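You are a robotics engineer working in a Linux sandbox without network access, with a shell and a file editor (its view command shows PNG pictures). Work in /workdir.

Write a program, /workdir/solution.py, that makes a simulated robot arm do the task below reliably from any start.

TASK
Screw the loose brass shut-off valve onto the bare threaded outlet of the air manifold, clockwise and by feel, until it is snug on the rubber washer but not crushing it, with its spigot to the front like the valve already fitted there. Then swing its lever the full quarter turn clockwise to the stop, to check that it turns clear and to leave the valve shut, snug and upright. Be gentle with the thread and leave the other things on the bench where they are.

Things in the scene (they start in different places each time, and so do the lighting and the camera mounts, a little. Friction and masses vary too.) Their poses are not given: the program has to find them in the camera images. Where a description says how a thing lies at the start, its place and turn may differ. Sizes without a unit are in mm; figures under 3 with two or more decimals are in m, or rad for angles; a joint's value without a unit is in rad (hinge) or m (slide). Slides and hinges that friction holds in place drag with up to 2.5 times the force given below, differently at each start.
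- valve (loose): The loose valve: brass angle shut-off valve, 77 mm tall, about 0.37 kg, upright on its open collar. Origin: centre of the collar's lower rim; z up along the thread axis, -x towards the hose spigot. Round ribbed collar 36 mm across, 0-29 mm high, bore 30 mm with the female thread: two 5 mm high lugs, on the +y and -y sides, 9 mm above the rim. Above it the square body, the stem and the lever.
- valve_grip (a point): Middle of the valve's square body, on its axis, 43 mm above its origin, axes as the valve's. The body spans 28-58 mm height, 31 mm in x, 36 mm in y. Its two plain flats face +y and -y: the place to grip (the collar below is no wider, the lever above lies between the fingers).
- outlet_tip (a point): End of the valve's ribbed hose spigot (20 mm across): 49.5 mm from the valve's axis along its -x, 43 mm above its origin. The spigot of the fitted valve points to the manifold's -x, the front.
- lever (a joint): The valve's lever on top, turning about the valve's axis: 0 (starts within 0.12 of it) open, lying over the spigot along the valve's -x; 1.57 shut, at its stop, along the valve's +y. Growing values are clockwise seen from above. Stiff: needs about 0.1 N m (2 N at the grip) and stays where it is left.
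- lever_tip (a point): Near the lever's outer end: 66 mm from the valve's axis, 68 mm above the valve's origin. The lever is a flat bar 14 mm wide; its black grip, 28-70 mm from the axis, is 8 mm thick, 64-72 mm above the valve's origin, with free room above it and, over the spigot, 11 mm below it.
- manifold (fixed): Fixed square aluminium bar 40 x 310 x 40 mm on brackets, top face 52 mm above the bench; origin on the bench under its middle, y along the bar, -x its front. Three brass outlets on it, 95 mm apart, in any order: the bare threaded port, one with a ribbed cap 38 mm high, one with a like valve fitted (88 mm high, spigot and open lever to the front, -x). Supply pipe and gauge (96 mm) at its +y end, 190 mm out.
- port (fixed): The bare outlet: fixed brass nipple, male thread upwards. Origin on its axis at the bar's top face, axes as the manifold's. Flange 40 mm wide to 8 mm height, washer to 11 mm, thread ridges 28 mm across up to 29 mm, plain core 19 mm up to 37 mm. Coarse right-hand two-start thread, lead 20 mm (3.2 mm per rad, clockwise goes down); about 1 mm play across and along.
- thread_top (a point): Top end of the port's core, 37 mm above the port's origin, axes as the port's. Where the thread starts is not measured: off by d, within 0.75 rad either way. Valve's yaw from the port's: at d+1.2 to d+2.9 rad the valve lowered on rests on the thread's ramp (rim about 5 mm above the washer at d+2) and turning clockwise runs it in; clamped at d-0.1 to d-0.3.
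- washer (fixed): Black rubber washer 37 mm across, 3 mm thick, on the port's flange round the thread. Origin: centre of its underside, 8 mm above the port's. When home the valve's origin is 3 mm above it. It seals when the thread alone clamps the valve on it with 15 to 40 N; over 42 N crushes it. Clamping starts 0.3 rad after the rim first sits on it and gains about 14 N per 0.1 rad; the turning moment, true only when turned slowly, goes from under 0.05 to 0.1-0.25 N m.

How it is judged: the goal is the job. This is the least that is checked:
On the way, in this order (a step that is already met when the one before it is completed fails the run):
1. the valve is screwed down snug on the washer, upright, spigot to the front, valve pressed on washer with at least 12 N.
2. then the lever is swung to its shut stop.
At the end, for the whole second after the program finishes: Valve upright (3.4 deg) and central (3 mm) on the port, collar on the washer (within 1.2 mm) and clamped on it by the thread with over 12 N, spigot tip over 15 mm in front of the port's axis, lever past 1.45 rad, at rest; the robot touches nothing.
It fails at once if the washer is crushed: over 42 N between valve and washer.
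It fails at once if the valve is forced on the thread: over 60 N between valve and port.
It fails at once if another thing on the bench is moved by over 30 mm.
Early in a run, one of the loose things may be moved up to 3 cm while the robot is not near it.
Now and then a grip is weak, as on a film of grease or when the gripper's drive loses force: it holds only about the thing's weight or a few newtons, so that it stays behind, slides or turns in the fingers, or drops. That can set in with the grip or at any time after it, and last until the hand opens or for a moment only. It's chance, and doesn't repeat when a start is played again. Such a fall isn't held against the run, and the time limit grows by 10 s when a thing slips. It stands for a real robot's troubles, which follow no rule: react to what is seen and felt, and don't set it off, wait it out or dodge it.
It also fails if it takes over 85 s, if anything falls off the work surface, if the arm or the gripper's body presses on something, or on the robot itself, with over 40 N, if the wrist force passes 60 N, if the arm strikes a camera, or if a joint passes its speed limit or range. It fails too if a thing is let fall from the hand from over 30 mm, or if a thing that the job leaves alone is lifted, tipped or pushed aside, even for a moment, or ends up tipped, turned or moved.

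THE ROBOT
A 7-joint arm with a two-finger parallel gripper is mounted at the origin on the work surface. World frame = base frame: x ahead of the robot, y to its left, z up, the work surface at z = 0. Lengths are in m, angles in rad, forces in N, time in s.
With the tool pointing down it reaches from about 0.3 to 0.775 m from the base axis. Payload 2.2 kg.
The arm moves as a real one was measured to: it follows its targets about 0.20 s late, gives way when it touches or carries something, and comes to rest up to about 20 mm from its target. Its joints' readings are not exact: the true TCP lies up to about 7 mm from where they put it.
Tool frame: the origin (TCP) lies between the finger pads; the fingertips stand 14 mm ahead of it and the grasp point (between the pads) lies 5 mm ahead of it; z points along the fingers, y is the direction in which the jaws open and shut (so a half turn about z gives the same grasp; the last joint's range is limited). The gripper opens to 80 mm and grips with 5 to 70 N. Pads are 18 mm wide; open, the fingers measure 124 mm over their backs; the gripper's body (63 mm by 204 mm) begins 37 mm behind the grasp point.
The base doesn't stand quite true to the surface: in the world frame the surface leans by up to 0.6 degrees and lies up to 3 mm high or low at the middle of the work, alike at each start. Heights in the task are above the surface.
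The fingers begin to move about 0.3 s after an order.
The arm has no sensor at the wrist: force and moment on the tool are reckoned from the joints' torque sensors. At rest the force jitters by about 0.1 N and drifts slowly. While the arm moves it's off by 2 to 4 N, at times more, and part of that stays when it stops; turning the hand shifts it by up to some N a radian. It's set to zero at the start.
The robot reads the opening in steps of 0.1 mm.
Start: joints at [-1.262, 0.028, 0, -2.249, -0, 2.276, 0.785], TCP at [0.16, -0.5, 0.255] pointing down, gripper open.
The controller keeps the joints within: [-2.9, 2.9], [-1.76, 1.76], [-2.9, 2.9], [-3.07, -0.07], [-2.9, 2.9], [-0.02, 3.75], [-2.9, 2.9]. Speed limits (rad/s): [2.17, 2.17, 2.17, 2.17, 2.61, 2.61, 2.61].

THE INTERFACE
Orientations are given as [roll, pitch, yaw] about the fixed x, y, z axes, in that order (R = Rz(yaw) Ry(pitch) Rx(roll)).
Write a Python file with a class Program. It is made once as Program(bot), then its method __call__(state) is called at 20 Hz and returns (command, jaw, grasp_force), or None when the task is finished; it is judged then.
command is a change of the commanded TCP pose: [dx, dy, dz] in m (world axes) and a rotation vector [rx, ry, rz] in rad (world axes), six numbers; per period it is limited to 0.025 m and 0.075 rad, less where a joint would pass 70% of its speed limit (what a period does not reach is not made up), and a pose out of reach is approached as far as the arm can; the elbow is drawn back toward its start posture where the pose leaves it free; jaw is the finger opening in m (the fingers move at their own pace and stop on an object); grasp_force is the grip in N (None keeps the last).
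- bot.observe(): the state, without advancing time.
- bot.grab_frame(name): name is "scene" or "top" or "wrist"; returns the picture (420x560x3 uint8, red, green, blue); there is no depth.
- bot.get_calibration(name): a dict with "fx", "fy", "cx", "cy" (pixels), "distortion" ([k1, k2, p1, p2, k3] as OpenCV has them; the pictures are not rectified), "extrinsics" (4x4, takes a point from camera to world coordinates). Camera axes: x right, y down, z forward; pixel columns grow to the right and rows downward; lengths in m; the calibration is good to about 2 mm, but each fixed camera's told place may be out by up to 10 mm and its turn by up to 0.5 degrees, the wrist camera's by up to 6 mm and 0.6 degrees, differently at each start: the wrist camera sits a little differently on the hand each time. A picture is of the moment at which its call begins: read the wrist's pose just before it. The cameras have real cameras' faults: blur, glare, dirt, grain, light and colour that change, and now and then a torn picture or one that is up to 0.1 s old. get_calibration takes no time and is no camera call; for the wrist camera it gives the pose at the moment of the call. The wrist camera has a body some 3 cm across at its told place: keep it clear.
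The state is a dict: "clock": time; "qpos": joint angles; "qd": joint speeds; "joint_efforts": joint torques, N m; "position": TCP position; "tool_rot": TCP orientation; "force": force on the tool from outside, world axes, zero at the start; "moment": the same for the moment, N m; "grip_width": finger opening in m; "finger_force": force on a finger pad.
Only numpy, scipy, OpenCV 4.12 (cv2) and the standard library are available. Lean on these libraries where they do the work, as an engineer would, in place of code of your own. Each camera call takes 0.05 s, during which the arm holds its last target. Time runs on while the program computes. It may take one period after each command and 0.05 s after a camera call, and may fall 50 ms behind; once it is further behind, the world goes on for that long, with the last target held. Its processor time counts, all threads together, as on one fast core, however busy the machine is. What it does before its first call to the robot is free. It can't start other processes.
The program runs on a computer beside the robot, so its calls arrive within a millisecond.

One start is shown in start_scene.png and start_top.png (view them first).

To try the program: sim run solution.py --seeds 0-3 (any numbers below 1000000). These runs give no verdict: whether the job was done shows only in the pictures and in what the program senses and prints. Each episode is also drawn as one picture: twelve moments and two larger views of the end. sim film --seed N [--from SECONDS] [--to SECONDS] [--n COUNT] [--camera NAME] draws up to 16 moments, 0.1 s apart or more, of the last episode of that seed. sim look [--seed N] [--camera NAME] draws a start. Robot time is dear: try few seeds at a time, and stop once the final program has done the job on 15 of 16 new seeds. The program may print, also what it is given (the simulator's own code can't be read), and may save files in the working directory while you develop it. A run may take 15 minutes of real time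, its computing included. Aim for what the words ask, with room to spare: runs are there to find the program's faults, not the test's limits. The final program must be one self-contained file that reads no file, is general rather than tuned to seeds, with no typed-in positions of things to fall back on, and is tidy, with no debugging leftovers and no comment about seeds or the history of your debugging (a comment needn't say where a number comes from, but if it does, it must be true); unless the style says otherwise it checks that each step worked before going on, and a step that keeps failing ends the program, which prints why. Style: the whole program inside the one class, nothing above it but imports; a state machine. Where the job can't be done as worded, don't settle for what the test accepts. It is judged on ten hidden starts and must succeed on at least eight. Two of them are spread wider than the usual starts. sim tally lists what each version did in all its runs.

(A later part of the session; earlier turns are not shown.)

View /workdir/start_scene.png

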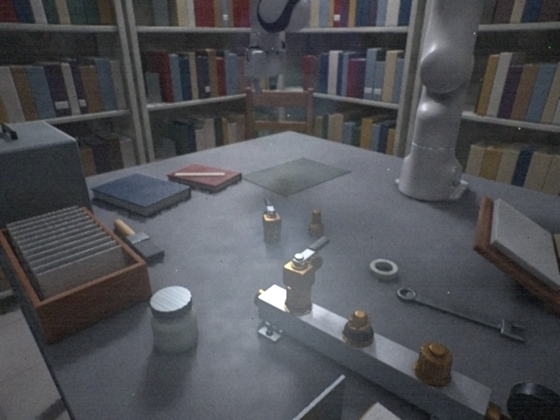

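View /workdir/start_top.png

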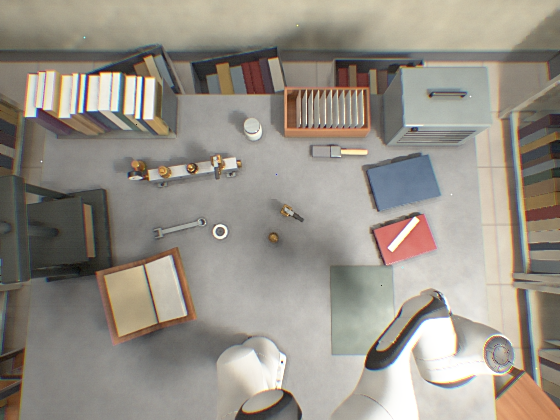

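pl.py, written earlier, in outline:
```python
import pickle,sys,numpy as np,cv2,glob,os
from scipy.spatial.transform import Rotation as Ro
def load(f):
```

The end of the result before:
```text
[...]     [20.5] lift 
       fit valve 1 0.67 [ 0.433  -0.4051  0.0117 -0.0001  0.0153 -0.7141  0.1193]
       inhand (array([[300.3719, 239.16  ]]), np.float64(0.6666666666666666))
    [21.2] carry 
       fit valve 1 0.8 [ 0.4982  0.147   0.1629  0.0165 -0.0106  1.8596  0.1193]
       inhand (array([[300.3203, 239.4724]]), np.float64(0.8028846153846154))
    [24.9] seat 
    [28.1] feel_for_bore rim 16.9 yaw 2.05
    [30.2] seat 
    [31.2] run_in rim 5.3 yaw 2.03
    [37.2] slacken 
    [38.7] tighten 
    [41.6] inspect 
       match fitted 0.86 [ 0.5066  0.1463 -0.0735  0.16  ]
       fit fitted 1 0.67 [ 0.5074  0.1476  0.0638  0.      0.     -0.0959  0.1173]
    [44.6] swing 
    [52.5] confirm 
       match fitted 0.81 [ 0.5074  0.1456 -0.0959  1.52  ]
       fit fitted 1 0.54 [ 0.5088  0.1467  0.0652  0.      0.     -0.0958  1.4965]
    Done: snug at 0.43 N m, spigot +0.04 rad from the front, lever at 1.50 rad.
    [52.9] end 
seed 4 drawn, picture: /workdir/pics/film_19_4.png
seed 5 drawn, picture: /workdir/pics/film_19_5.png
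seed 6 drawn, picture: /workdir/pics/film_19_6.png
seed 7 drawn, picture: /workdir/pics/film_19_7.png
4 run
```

```bash
cd /workdir && cat > st.py <<'E'
from pl import *
P=[]
for f in sys.argv[1:]:
    d=load(f); t=d['t']; k=np.flatnonzero(d['ph']=='seat')[0]
    i=np.clip(np.arange(k-10,k+190),0,len(t)-1)
    c=d['goal'][k,:3]; rim=(d['position']+d['R'].apply([0,0,.055])-c)*1000
    P.append(('%s rim xy mm, goal xy, z/5'%f,np.c_[rim[i,:2],(d['goal'][i,:2]-c[:2])*1000,(rim[i,2]-rim[i,2].min())/5],(-6,6)))
    P.append(('force xyz, tilt/5',np.c_[d['force'][i]-d['force'][k+25:k+40].mean(0),d['er'][i,:2]/5],(-6,6)))
plot(np.arange(-10,190)*.05,P,H=min(420,1900//len(P)))
E
python3 st.py data/r9556_.pkl data/r9551_.pkl data/r9552_.pkl data/r9554_.pkl; cat fits.py
```

View /workdir/m.png

View /workdir/pics/film_19_4.png

```text
from pl import *; from dbg import *
exec(open('head_vis.py').read()+open('part_vis.py').read())
ims=[]
for f in sys.argv[2:]:
    d=load(f); v=V()
    for ids,shape,pose,share,mount,p0,m0,a,k in d['fits']:
        st,cal,im,ph=d['shots'][ids[-1]]
        if ph in sys.argv[1].split(','):
            v.mount=mount; o=overlay(v,v.make_view(im,cal),im,shape,pose,480); cv2.putText(o,'%s %.2f'%(ph,share),(5,20),0,.6,(0,255,255)); ims.append(o)
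grid(ims,4,'m2.png')
```

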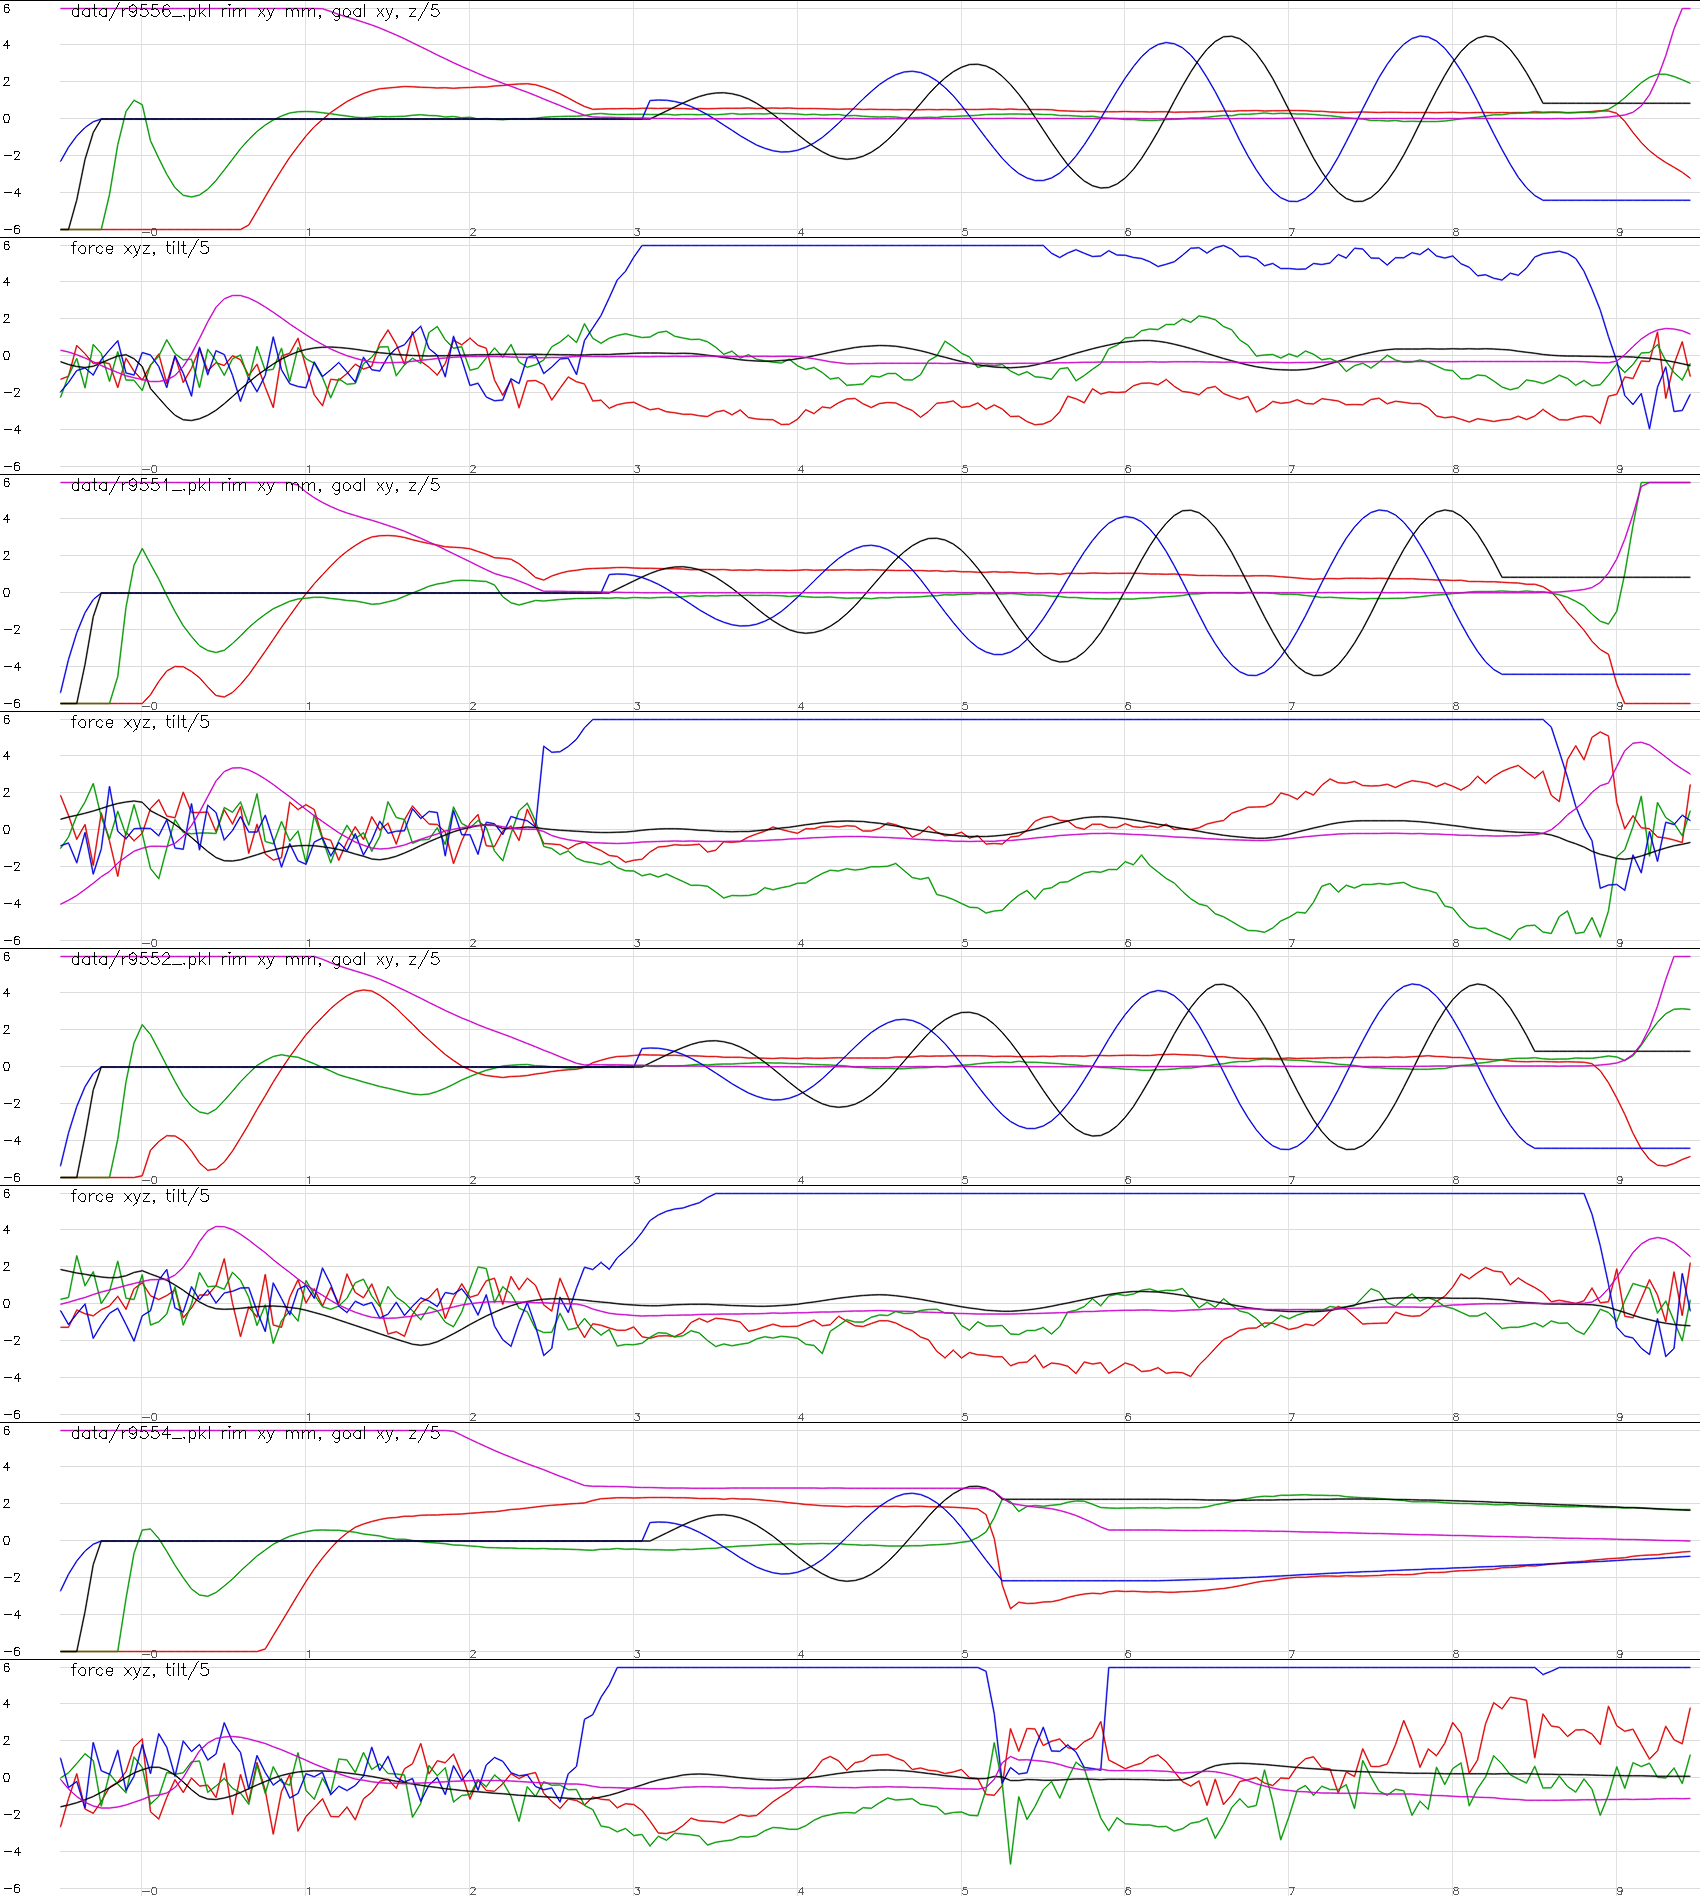

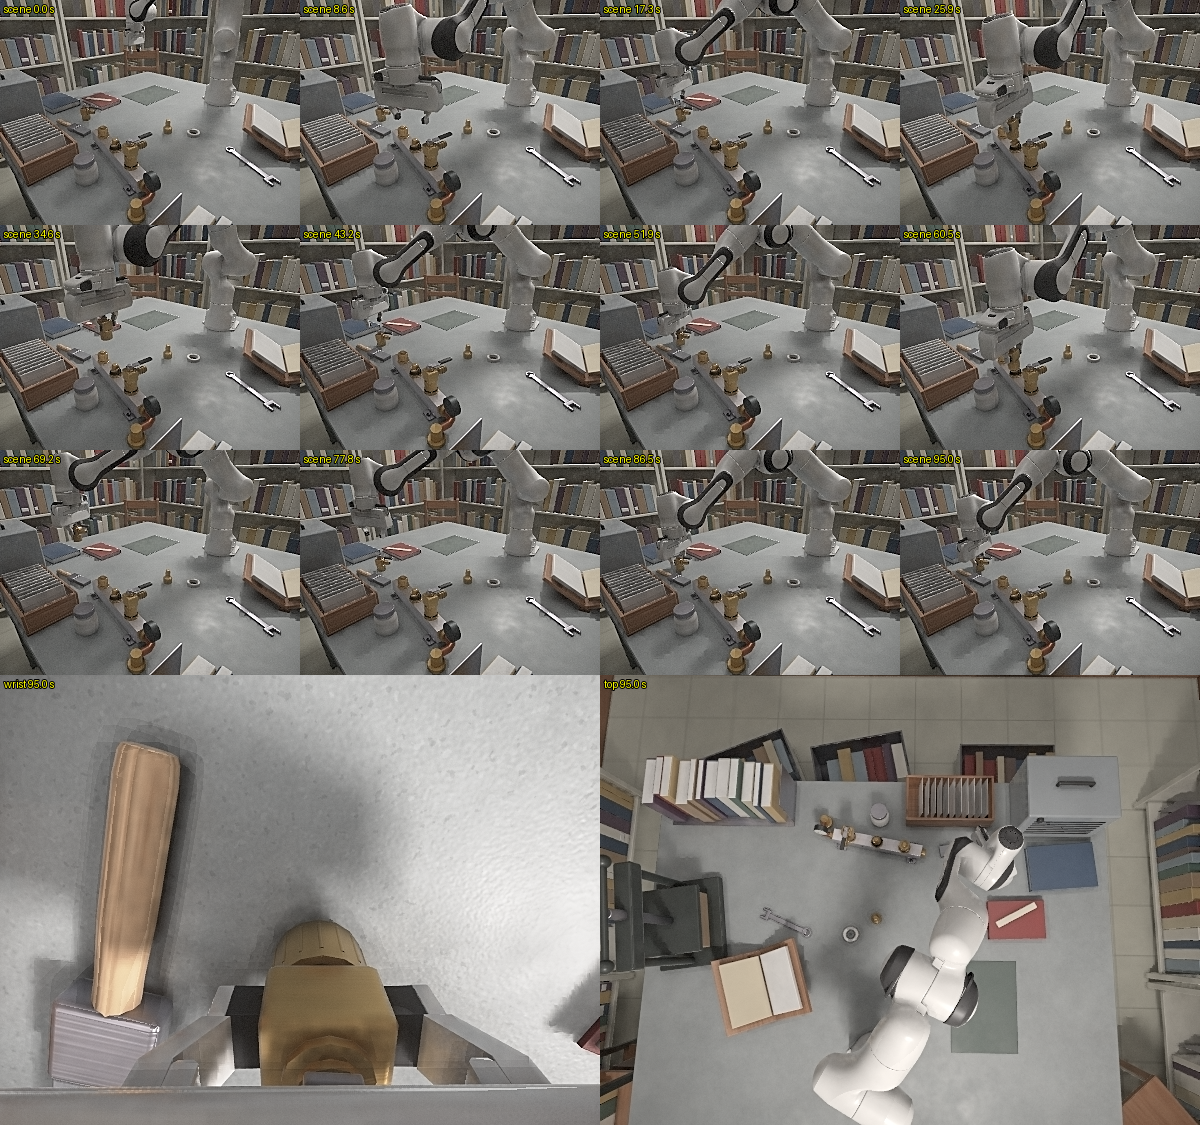

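```bash
cd /workdir && cat > aim.py <<'E'
from pl import *
for f in sys.argv[1:]:
    d=load(f); print(f)
    C=np.array([np.r_[Ro.from_euler('xyz',s['tool_rot']).inv().apply(np.array(c['extrinsics'])[:3,3]-s['position'])] for s,c,im,ph in d['shots'][2:]])*1000
    C=C[abs(C[:,0]-C[0,0])<20]; print(' cam in tool',C.mean(0),C.std(0))
    port=None
    for ids,shape,pose,share,mount,p0,m0,a,k in d['fits']:
        st,cal,im,ph=d['shots'][ids[-1]]; R=Ro.from_euler('xyz',st['tool_rot'])
        if shape=='port': port=pose
        if ph in('grasp','lift','carry'): print('  ',ph,'start',R.inv().apply(p0[:3]-st['position'])*1000,'fit',R.inv().apply(pose[:3]-st['position'])*1000,'lean',R.inv().apply(np.r_[pose[3:5]-p0[3:5],0])[:2],'%.2f'%share)
        elif len(ids)==2: print('  ',shape,'mount',mount*1000)
    m=d['ph']=='run_in'
    if m.any():
        rim=(d['position']+d['R'].apply([0,0,.055]))[m][10:,:2]-port[:2]; y=d['yaw'][m][10:]
        for k in np.linspace(0,len(y)-1,6).astype(int): print('     yaw %.2f'%y[k],'axis-port',rim[k]*1000,'tool',d['R'][m][10+k].inv().apply(np.r_[rim[k],0])[:2]*1000)
E
python3 aim.py data/r32614_.pkl data/r32613_.pkl data/r32615_.pkl data/r32616_.pkl data/r9556_.pkl data/r9551_.pkl data/r9552_.pkl data/r9554_.pkl; python3 fits.py measure_port,carry data/r9556_.pkl data/r9551_.pkl data/r9552_.pkl data/r9554_.pkl
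```

View /workdir/m2.png

```text
data/r32614_.pkl
 cam in tool [ 68.163  -6.433 -77.839] [0.007 0.009 0.012]
   port mount [-2.03  -4.245 -0.475  0.462 -0.449  0.048]
   valve mount [-0.839 -4.148 -0.325  7.213 -4.46  -1.557]
   grasp start [-1.36  -0.    54.166] fit [-2.119  1.722 53.36 ] lean [-0.003 -0.005] 0.72
   lift start [-1.36  -0.    54.166] fit [-1.898  1.76  53.348] lean [-0.004  0.001] 0.75
   carry start [-1.36   0.    54.166] fit [-1.937  1.763 53.527] lean [-0.005  0.004] 0.66
     yaw 1.74 axis-port [-0.724  1.763] tool [ 1.861 -0.411]
     yaw 1.30 axis-port [-0.179  1.441] tool [ 1.338 -0.564]
     yaw 0.83 axis-port [0.305 0.94 ] tool [ 0.9   -0.409]
     yaw 0.38 axis-port [1.158 0.704] tool [ 1.337 -0.223]
     yaw -0.08 axis-port [ 1.505 -0.056] tool [ 1.505 -0.07 ]
     yaw -0.55 axis-port [ 1.446 -0.054] tool [ 1.263 -0.705]
data/r32613_.pkl
 cam in tool [ 68.161  -6.438 -77.835] [0.013 0.01  0.015]
   port mount [ 2.92  -2.811 -0.037  0.946  1.733  0.042]
   valve mount [ 1.834 -2.726  0.074  7.087  4.739  1.325]
   valve mount [ 2.281 -3.71  -0.353  8.792  2.504  0.479]
   grasp start [-1.877 -0.    53.733] fit [-2.102 -0.651 51.28 ] lean [ 0.007 -0.04 ] 0.51
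   lift start [-1.877  0.    53.733] fit [-0.872 -0.168 51.502] lean [-0.003 -0.021] 0.55
   carry start [-1.877 -0.    53.733] fit [-1.057 -0.151 52.486] lean [0.002 0.01 ] 0.56
     yaw 2.03 axis-port [-0.317  1.094] tool [1.121 0.203]
     yaw 1.72 axis-port [-0.537  1.331] tool [ 1.396 -0.334]
     yaw 1.40 axis-port [-0.616  1.394] tool [ 1.273 -0.838]
     yaw 1.09 axis-port [-0.624  1.48 ] tool [ 1.023 -1.238]
     yaw 0.78 axis-port [-0.381  1.478] tool [ 0.762 -1.322]
     yaw 0.45 axis-port [-0.137  1.759] tool [ 0.638 -1.645]
data/r32615_.pkl
 cam in tool [ 68.166  -6.439 -77.835] [0.007 0.012 0.015]
   port mount [-1.61  -5.41  -1.212  0.583 -0.684 -0.035]
   valve mount [-0.407 -5.558 -0.978  9.225 -4.137 -1.405]
   valve mount [-1.076 -4.397 -0.407 12.914 -6.436 -2.056]
   grasp start [ 1.124 -0.    53.315] fit [ 2.217 -0.413 51.728] lean [-0.004 -0.011] 0.87
   lift start [ 1.124 -0.    53.315] fit [ 2.317 -0.391 51.72 ] lean [-0.004 -0.009] 0.86
   carry start [ 1.124 -0.    53.315] fit [ 2.154 -0.366 51.953] lean [-0.004 -0.008] 0.73
     yaw 1.78 axis-port [ 0.447 -1.884] tool [-1.936  0.038]
     yaw 1.46 axis-port [-0.435 -1.895] tool [-1.932 -0.216]
     yaw 1.13 axis-port [-1.288 -1.639] tool [-2.034 -0.458]
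     yaw 0.80 axis-port [-1.912 -1.281] tool [-2.253 -0.472]
     yaw 0.47 axis-port [-2.38  -0.687] tool [-2.434 -0.458]
     yaw 0.13 axis-port [-2.854  0.514] tool [-2.767 -0.866]
data/r32616_.pkl
 cam in tool [ 68.166  -6.441 -77.84 ] [0.011 0.01  0.014]
   port mount [-0.612 -1.001  0.708 -0.417 -0.585 -0.104]
   valve mount [-1.05  -0.648  0.803 10.907 -1.117 -0.116]
   grasp start [ 0.553  0.    56.027] fit [ 1.593 -0.659 55.714] lean [ 0.009 -0.004] 0.57
   lift start [ 0.553  0.    56.027] fit [ 1.789 -0.503 55.798] lean [ 0.006 -0.001] 0.58
   carry start [ 0.553 -0.    56.027] fit [ 1.745 -0.345 55.893] lean [ 0.003 -0.   ] 0.52
     yaw 1.98 axis-port [ 1.773 -2.125] tool [-2.659  0.768]
     yaw 1.79 axis-port [ 1.108 -2.336] tool [-2.522  0.568]
     yaw 1.58 axis-port [ 0.221 -1.519] tool [-1.521  0.204]
     yaw 1.37 axis-port [-0.113  0.269] tool [ 0.242 -0.164]
     yaw 1.16 axis-port [-0.378  0.212] tool [ 0.044 -0.431]
     yaw 0.96 axis-port [-0.779  0.399] tool [-0.123 -0.866]
data/r9556_.pkl
 cam in tool [ 68.156  -6.445 -77.828] [0.009 0.011 0.012]
   port mount [-0.597 -0.547 -0.195 -0.919 -0.329  0.001]
   valve mount [-0.318 -0.877 -0.178  3.429 -2.906 -0.806]
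   grasp start [-1.548 -0.    54.571] fit [-3.081  0.114 53.418] lean [-0.001  0.006] 0.68
   lift start [-1.548 -0.    54.571] fit [-3.002  0.177 53.483] lean [-0.002  0.01 ] 0.70
   carry start [-1.548  0.    54.571] fit [-2.961  0.157 53.44 ] lean [-0.004  0.006] 0.65
   valve mount [-0.227  0.016  0.309  5.956 -4.564 -1.375]
   grasp start [-1.124  0.    54.282] fit [-3.021  0.032 53.14 ] lean [-0.001 -0.003] 0.58
   lift start [-1.124 -0.    54.282] fit [-2.898  0.048 53.128] lean [-0.     0.002] 0.58
   carry start [-1.124  0.    54.282] fit [-2.831  0.005 53.079] lean [-0.003  0.005] 0.54
   valve mount [-0.097  0.42   0.632  8.119 -5.325 -1.647]
   grasp start [-1.115  0.    54.308] fit [-3.59   0.071 53.384] lean [ 0.001 -0.061] 0.46
   lift start [-1.115 -0.    54.308] fit [-0.696  0.096 54.487] lean [ 0.002 -0.004] 0.51
   valve mount [ 0.056  0.575  0.857  9.28  -5.925 -1.871]
data/r9551_.pkl
 cam in tool [ 68.161  -6.44  -77.833] [0.013 0.01  0.011]
   port mount [-2.066  2.449  1.106 -1.645 -0.768  0.141]
   valve mount [-1.346  2.048  1.074  3.129 -3.275 -0.926]
   grasp start [-0.311  0.    53.283] fit [ 0.61   0.401 53.011] lean [-0.014 -0.008] 0.48
   lift start [-0.311  0.    53.283] fit [ 2.947  0.783 52.635] lean [-0.021  0.025] 0.57
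   valve mount [-0.358  2.737  1.338  6.574 -5.971 -1.945]
   grasp start [ 0.454 -0.    53.918] fit [ 1.076  0.872 54.008] lean [-0.012  0.002] 0.55
   lift start [ 0.454 -0.    53.918] fit [ 1.26  0.25 54.2 ] lean [-0.     0.007] 0.44
   carry start [ 0.454 -0.    53.918] fit [ 0.435 -0.514 53.673] lean [ 0.018 -0.016] 0.38
   valve mount [ 0.067  3.028  1.507  7.816 -8.513 -2.845]
   grasp start [ 0.529  0.    54.239] fit [ 0.118  0.639 54.873] lean [-0.003 -0.003] 0.50
   lift start [ 0.529 -0.    54.239] fit [ 2.102  0.709 55.208] lean [-0.003  0.026] 0.57
   valve mount [  0.458   3.094   1.524   9.459 -10.07   -3.421]
   grasp start [ 0.521 -0.    54.204] fit [ 0.494  1.174 54.165] lean [-0.009 -0.005] 0.54
   lift start [ 0.521 -0.    54.204] fit [ 1.051  0.467 54.552] lean [0.004 0.008] 0.46
   carry start [ 0.521  0.    54.204] fit [ 0.561  0.612 54.087] lean [ 0.002 -0.006] 0.44
data/r9552_.pkl
 cam in tool [ 68.163  -6.443 -77.83 ] [0.008 0.011 0.008]
   port mount [-2.021 -1.56   0.714 -0.035 -1.058 -0.143]
   valve mount [-2.18  -2.14   0.558 -1.629 -1.118 -0.11 ]
   grasp start [-0.179 -0.    53.627] fit [ 1.594  0.895 52.785] lean [-0.016  0.007] 0.56
   lift start [-0.179  0.    53.627] fit [ 1.824  1.069 52.761] lean [-0.018  0.008] 0.58
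   carry start [-0.179 -0.    53.627] fit [ 1.758  1.146 52.876] lean [-0.019  0.008] 0.53
   valve mount [-1.719 -2.762  0.465 -3.89  -2.609 -0.752]
   grasp start [-0.142 -0.    54.353] fit [ 1.649  1.296 54.132] lean [-0.018  0.007] 0.57
   lift start [-0.142 -0.    54.353] fit [ 1.721  1.267 54.226] lean [-0.019  0.01 ] 0.61
   carry start [-0.142 -0.    54.353] fit [ 1.745  1.446 54.377] lean [-0.022  0.015] 0.57
   valve mount [-1.754 -2.89   0.527 -4.671 -2.734 -0.818]
   grasp start [-0.095  0.    54.359] fit [ 1.526  1.191 54.136] lean [-0.017  0.008] 0.59
   lift start [-0.095  0.    54.359] fit [ 1.604  1.173 54.246] lean [-0.015  0.01 ] 0.54
data/r9554_.pkl
 cam in tool [ 68.162  -6.443 -77.829] [0.009 0.009 0.016]
   port mount [ 0.935 -1.704  0.21  -0.046  0.245 -0.045]
   valve mount [ 1.921 -1.561  0.379  9.011 -3.22  -1.299]
   grasp start [-2.017 -0.    53.682] fit [-3.161  0.8   52.61 ] lean [-0.009 -0.032] 0.69
   lift start [-2.017  0.    53.682] fit [-2.984  0.773 52.811] lean [-0.008 -0.029] 0.67
   carry start [-2.017  0.    53.682] fit [-2.456  0.67  51.955] lean [-0.009  0.012] 0.80
     yaw 1.84 axis-port [-3.017  4.204] tool [ 4.858 -1.782]
     yaw 1.53 axis-port [-2.447  4.027] tool [ 3.922 -2.612]
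     yaw 1.20 axis-port [-1.681  3.716] tool [ 2.854 -2.914]
     yaw 0.88 axis-port [-0.912  3.405] tool [ 2.056 -2.863]
     yaw 0.55 axis-port [-0.231  2.905] tool [ 1.332 -2.592]
     yaw 0.23 axis-port [0.248 2.168] tool [ 0.73  -2.056]
```

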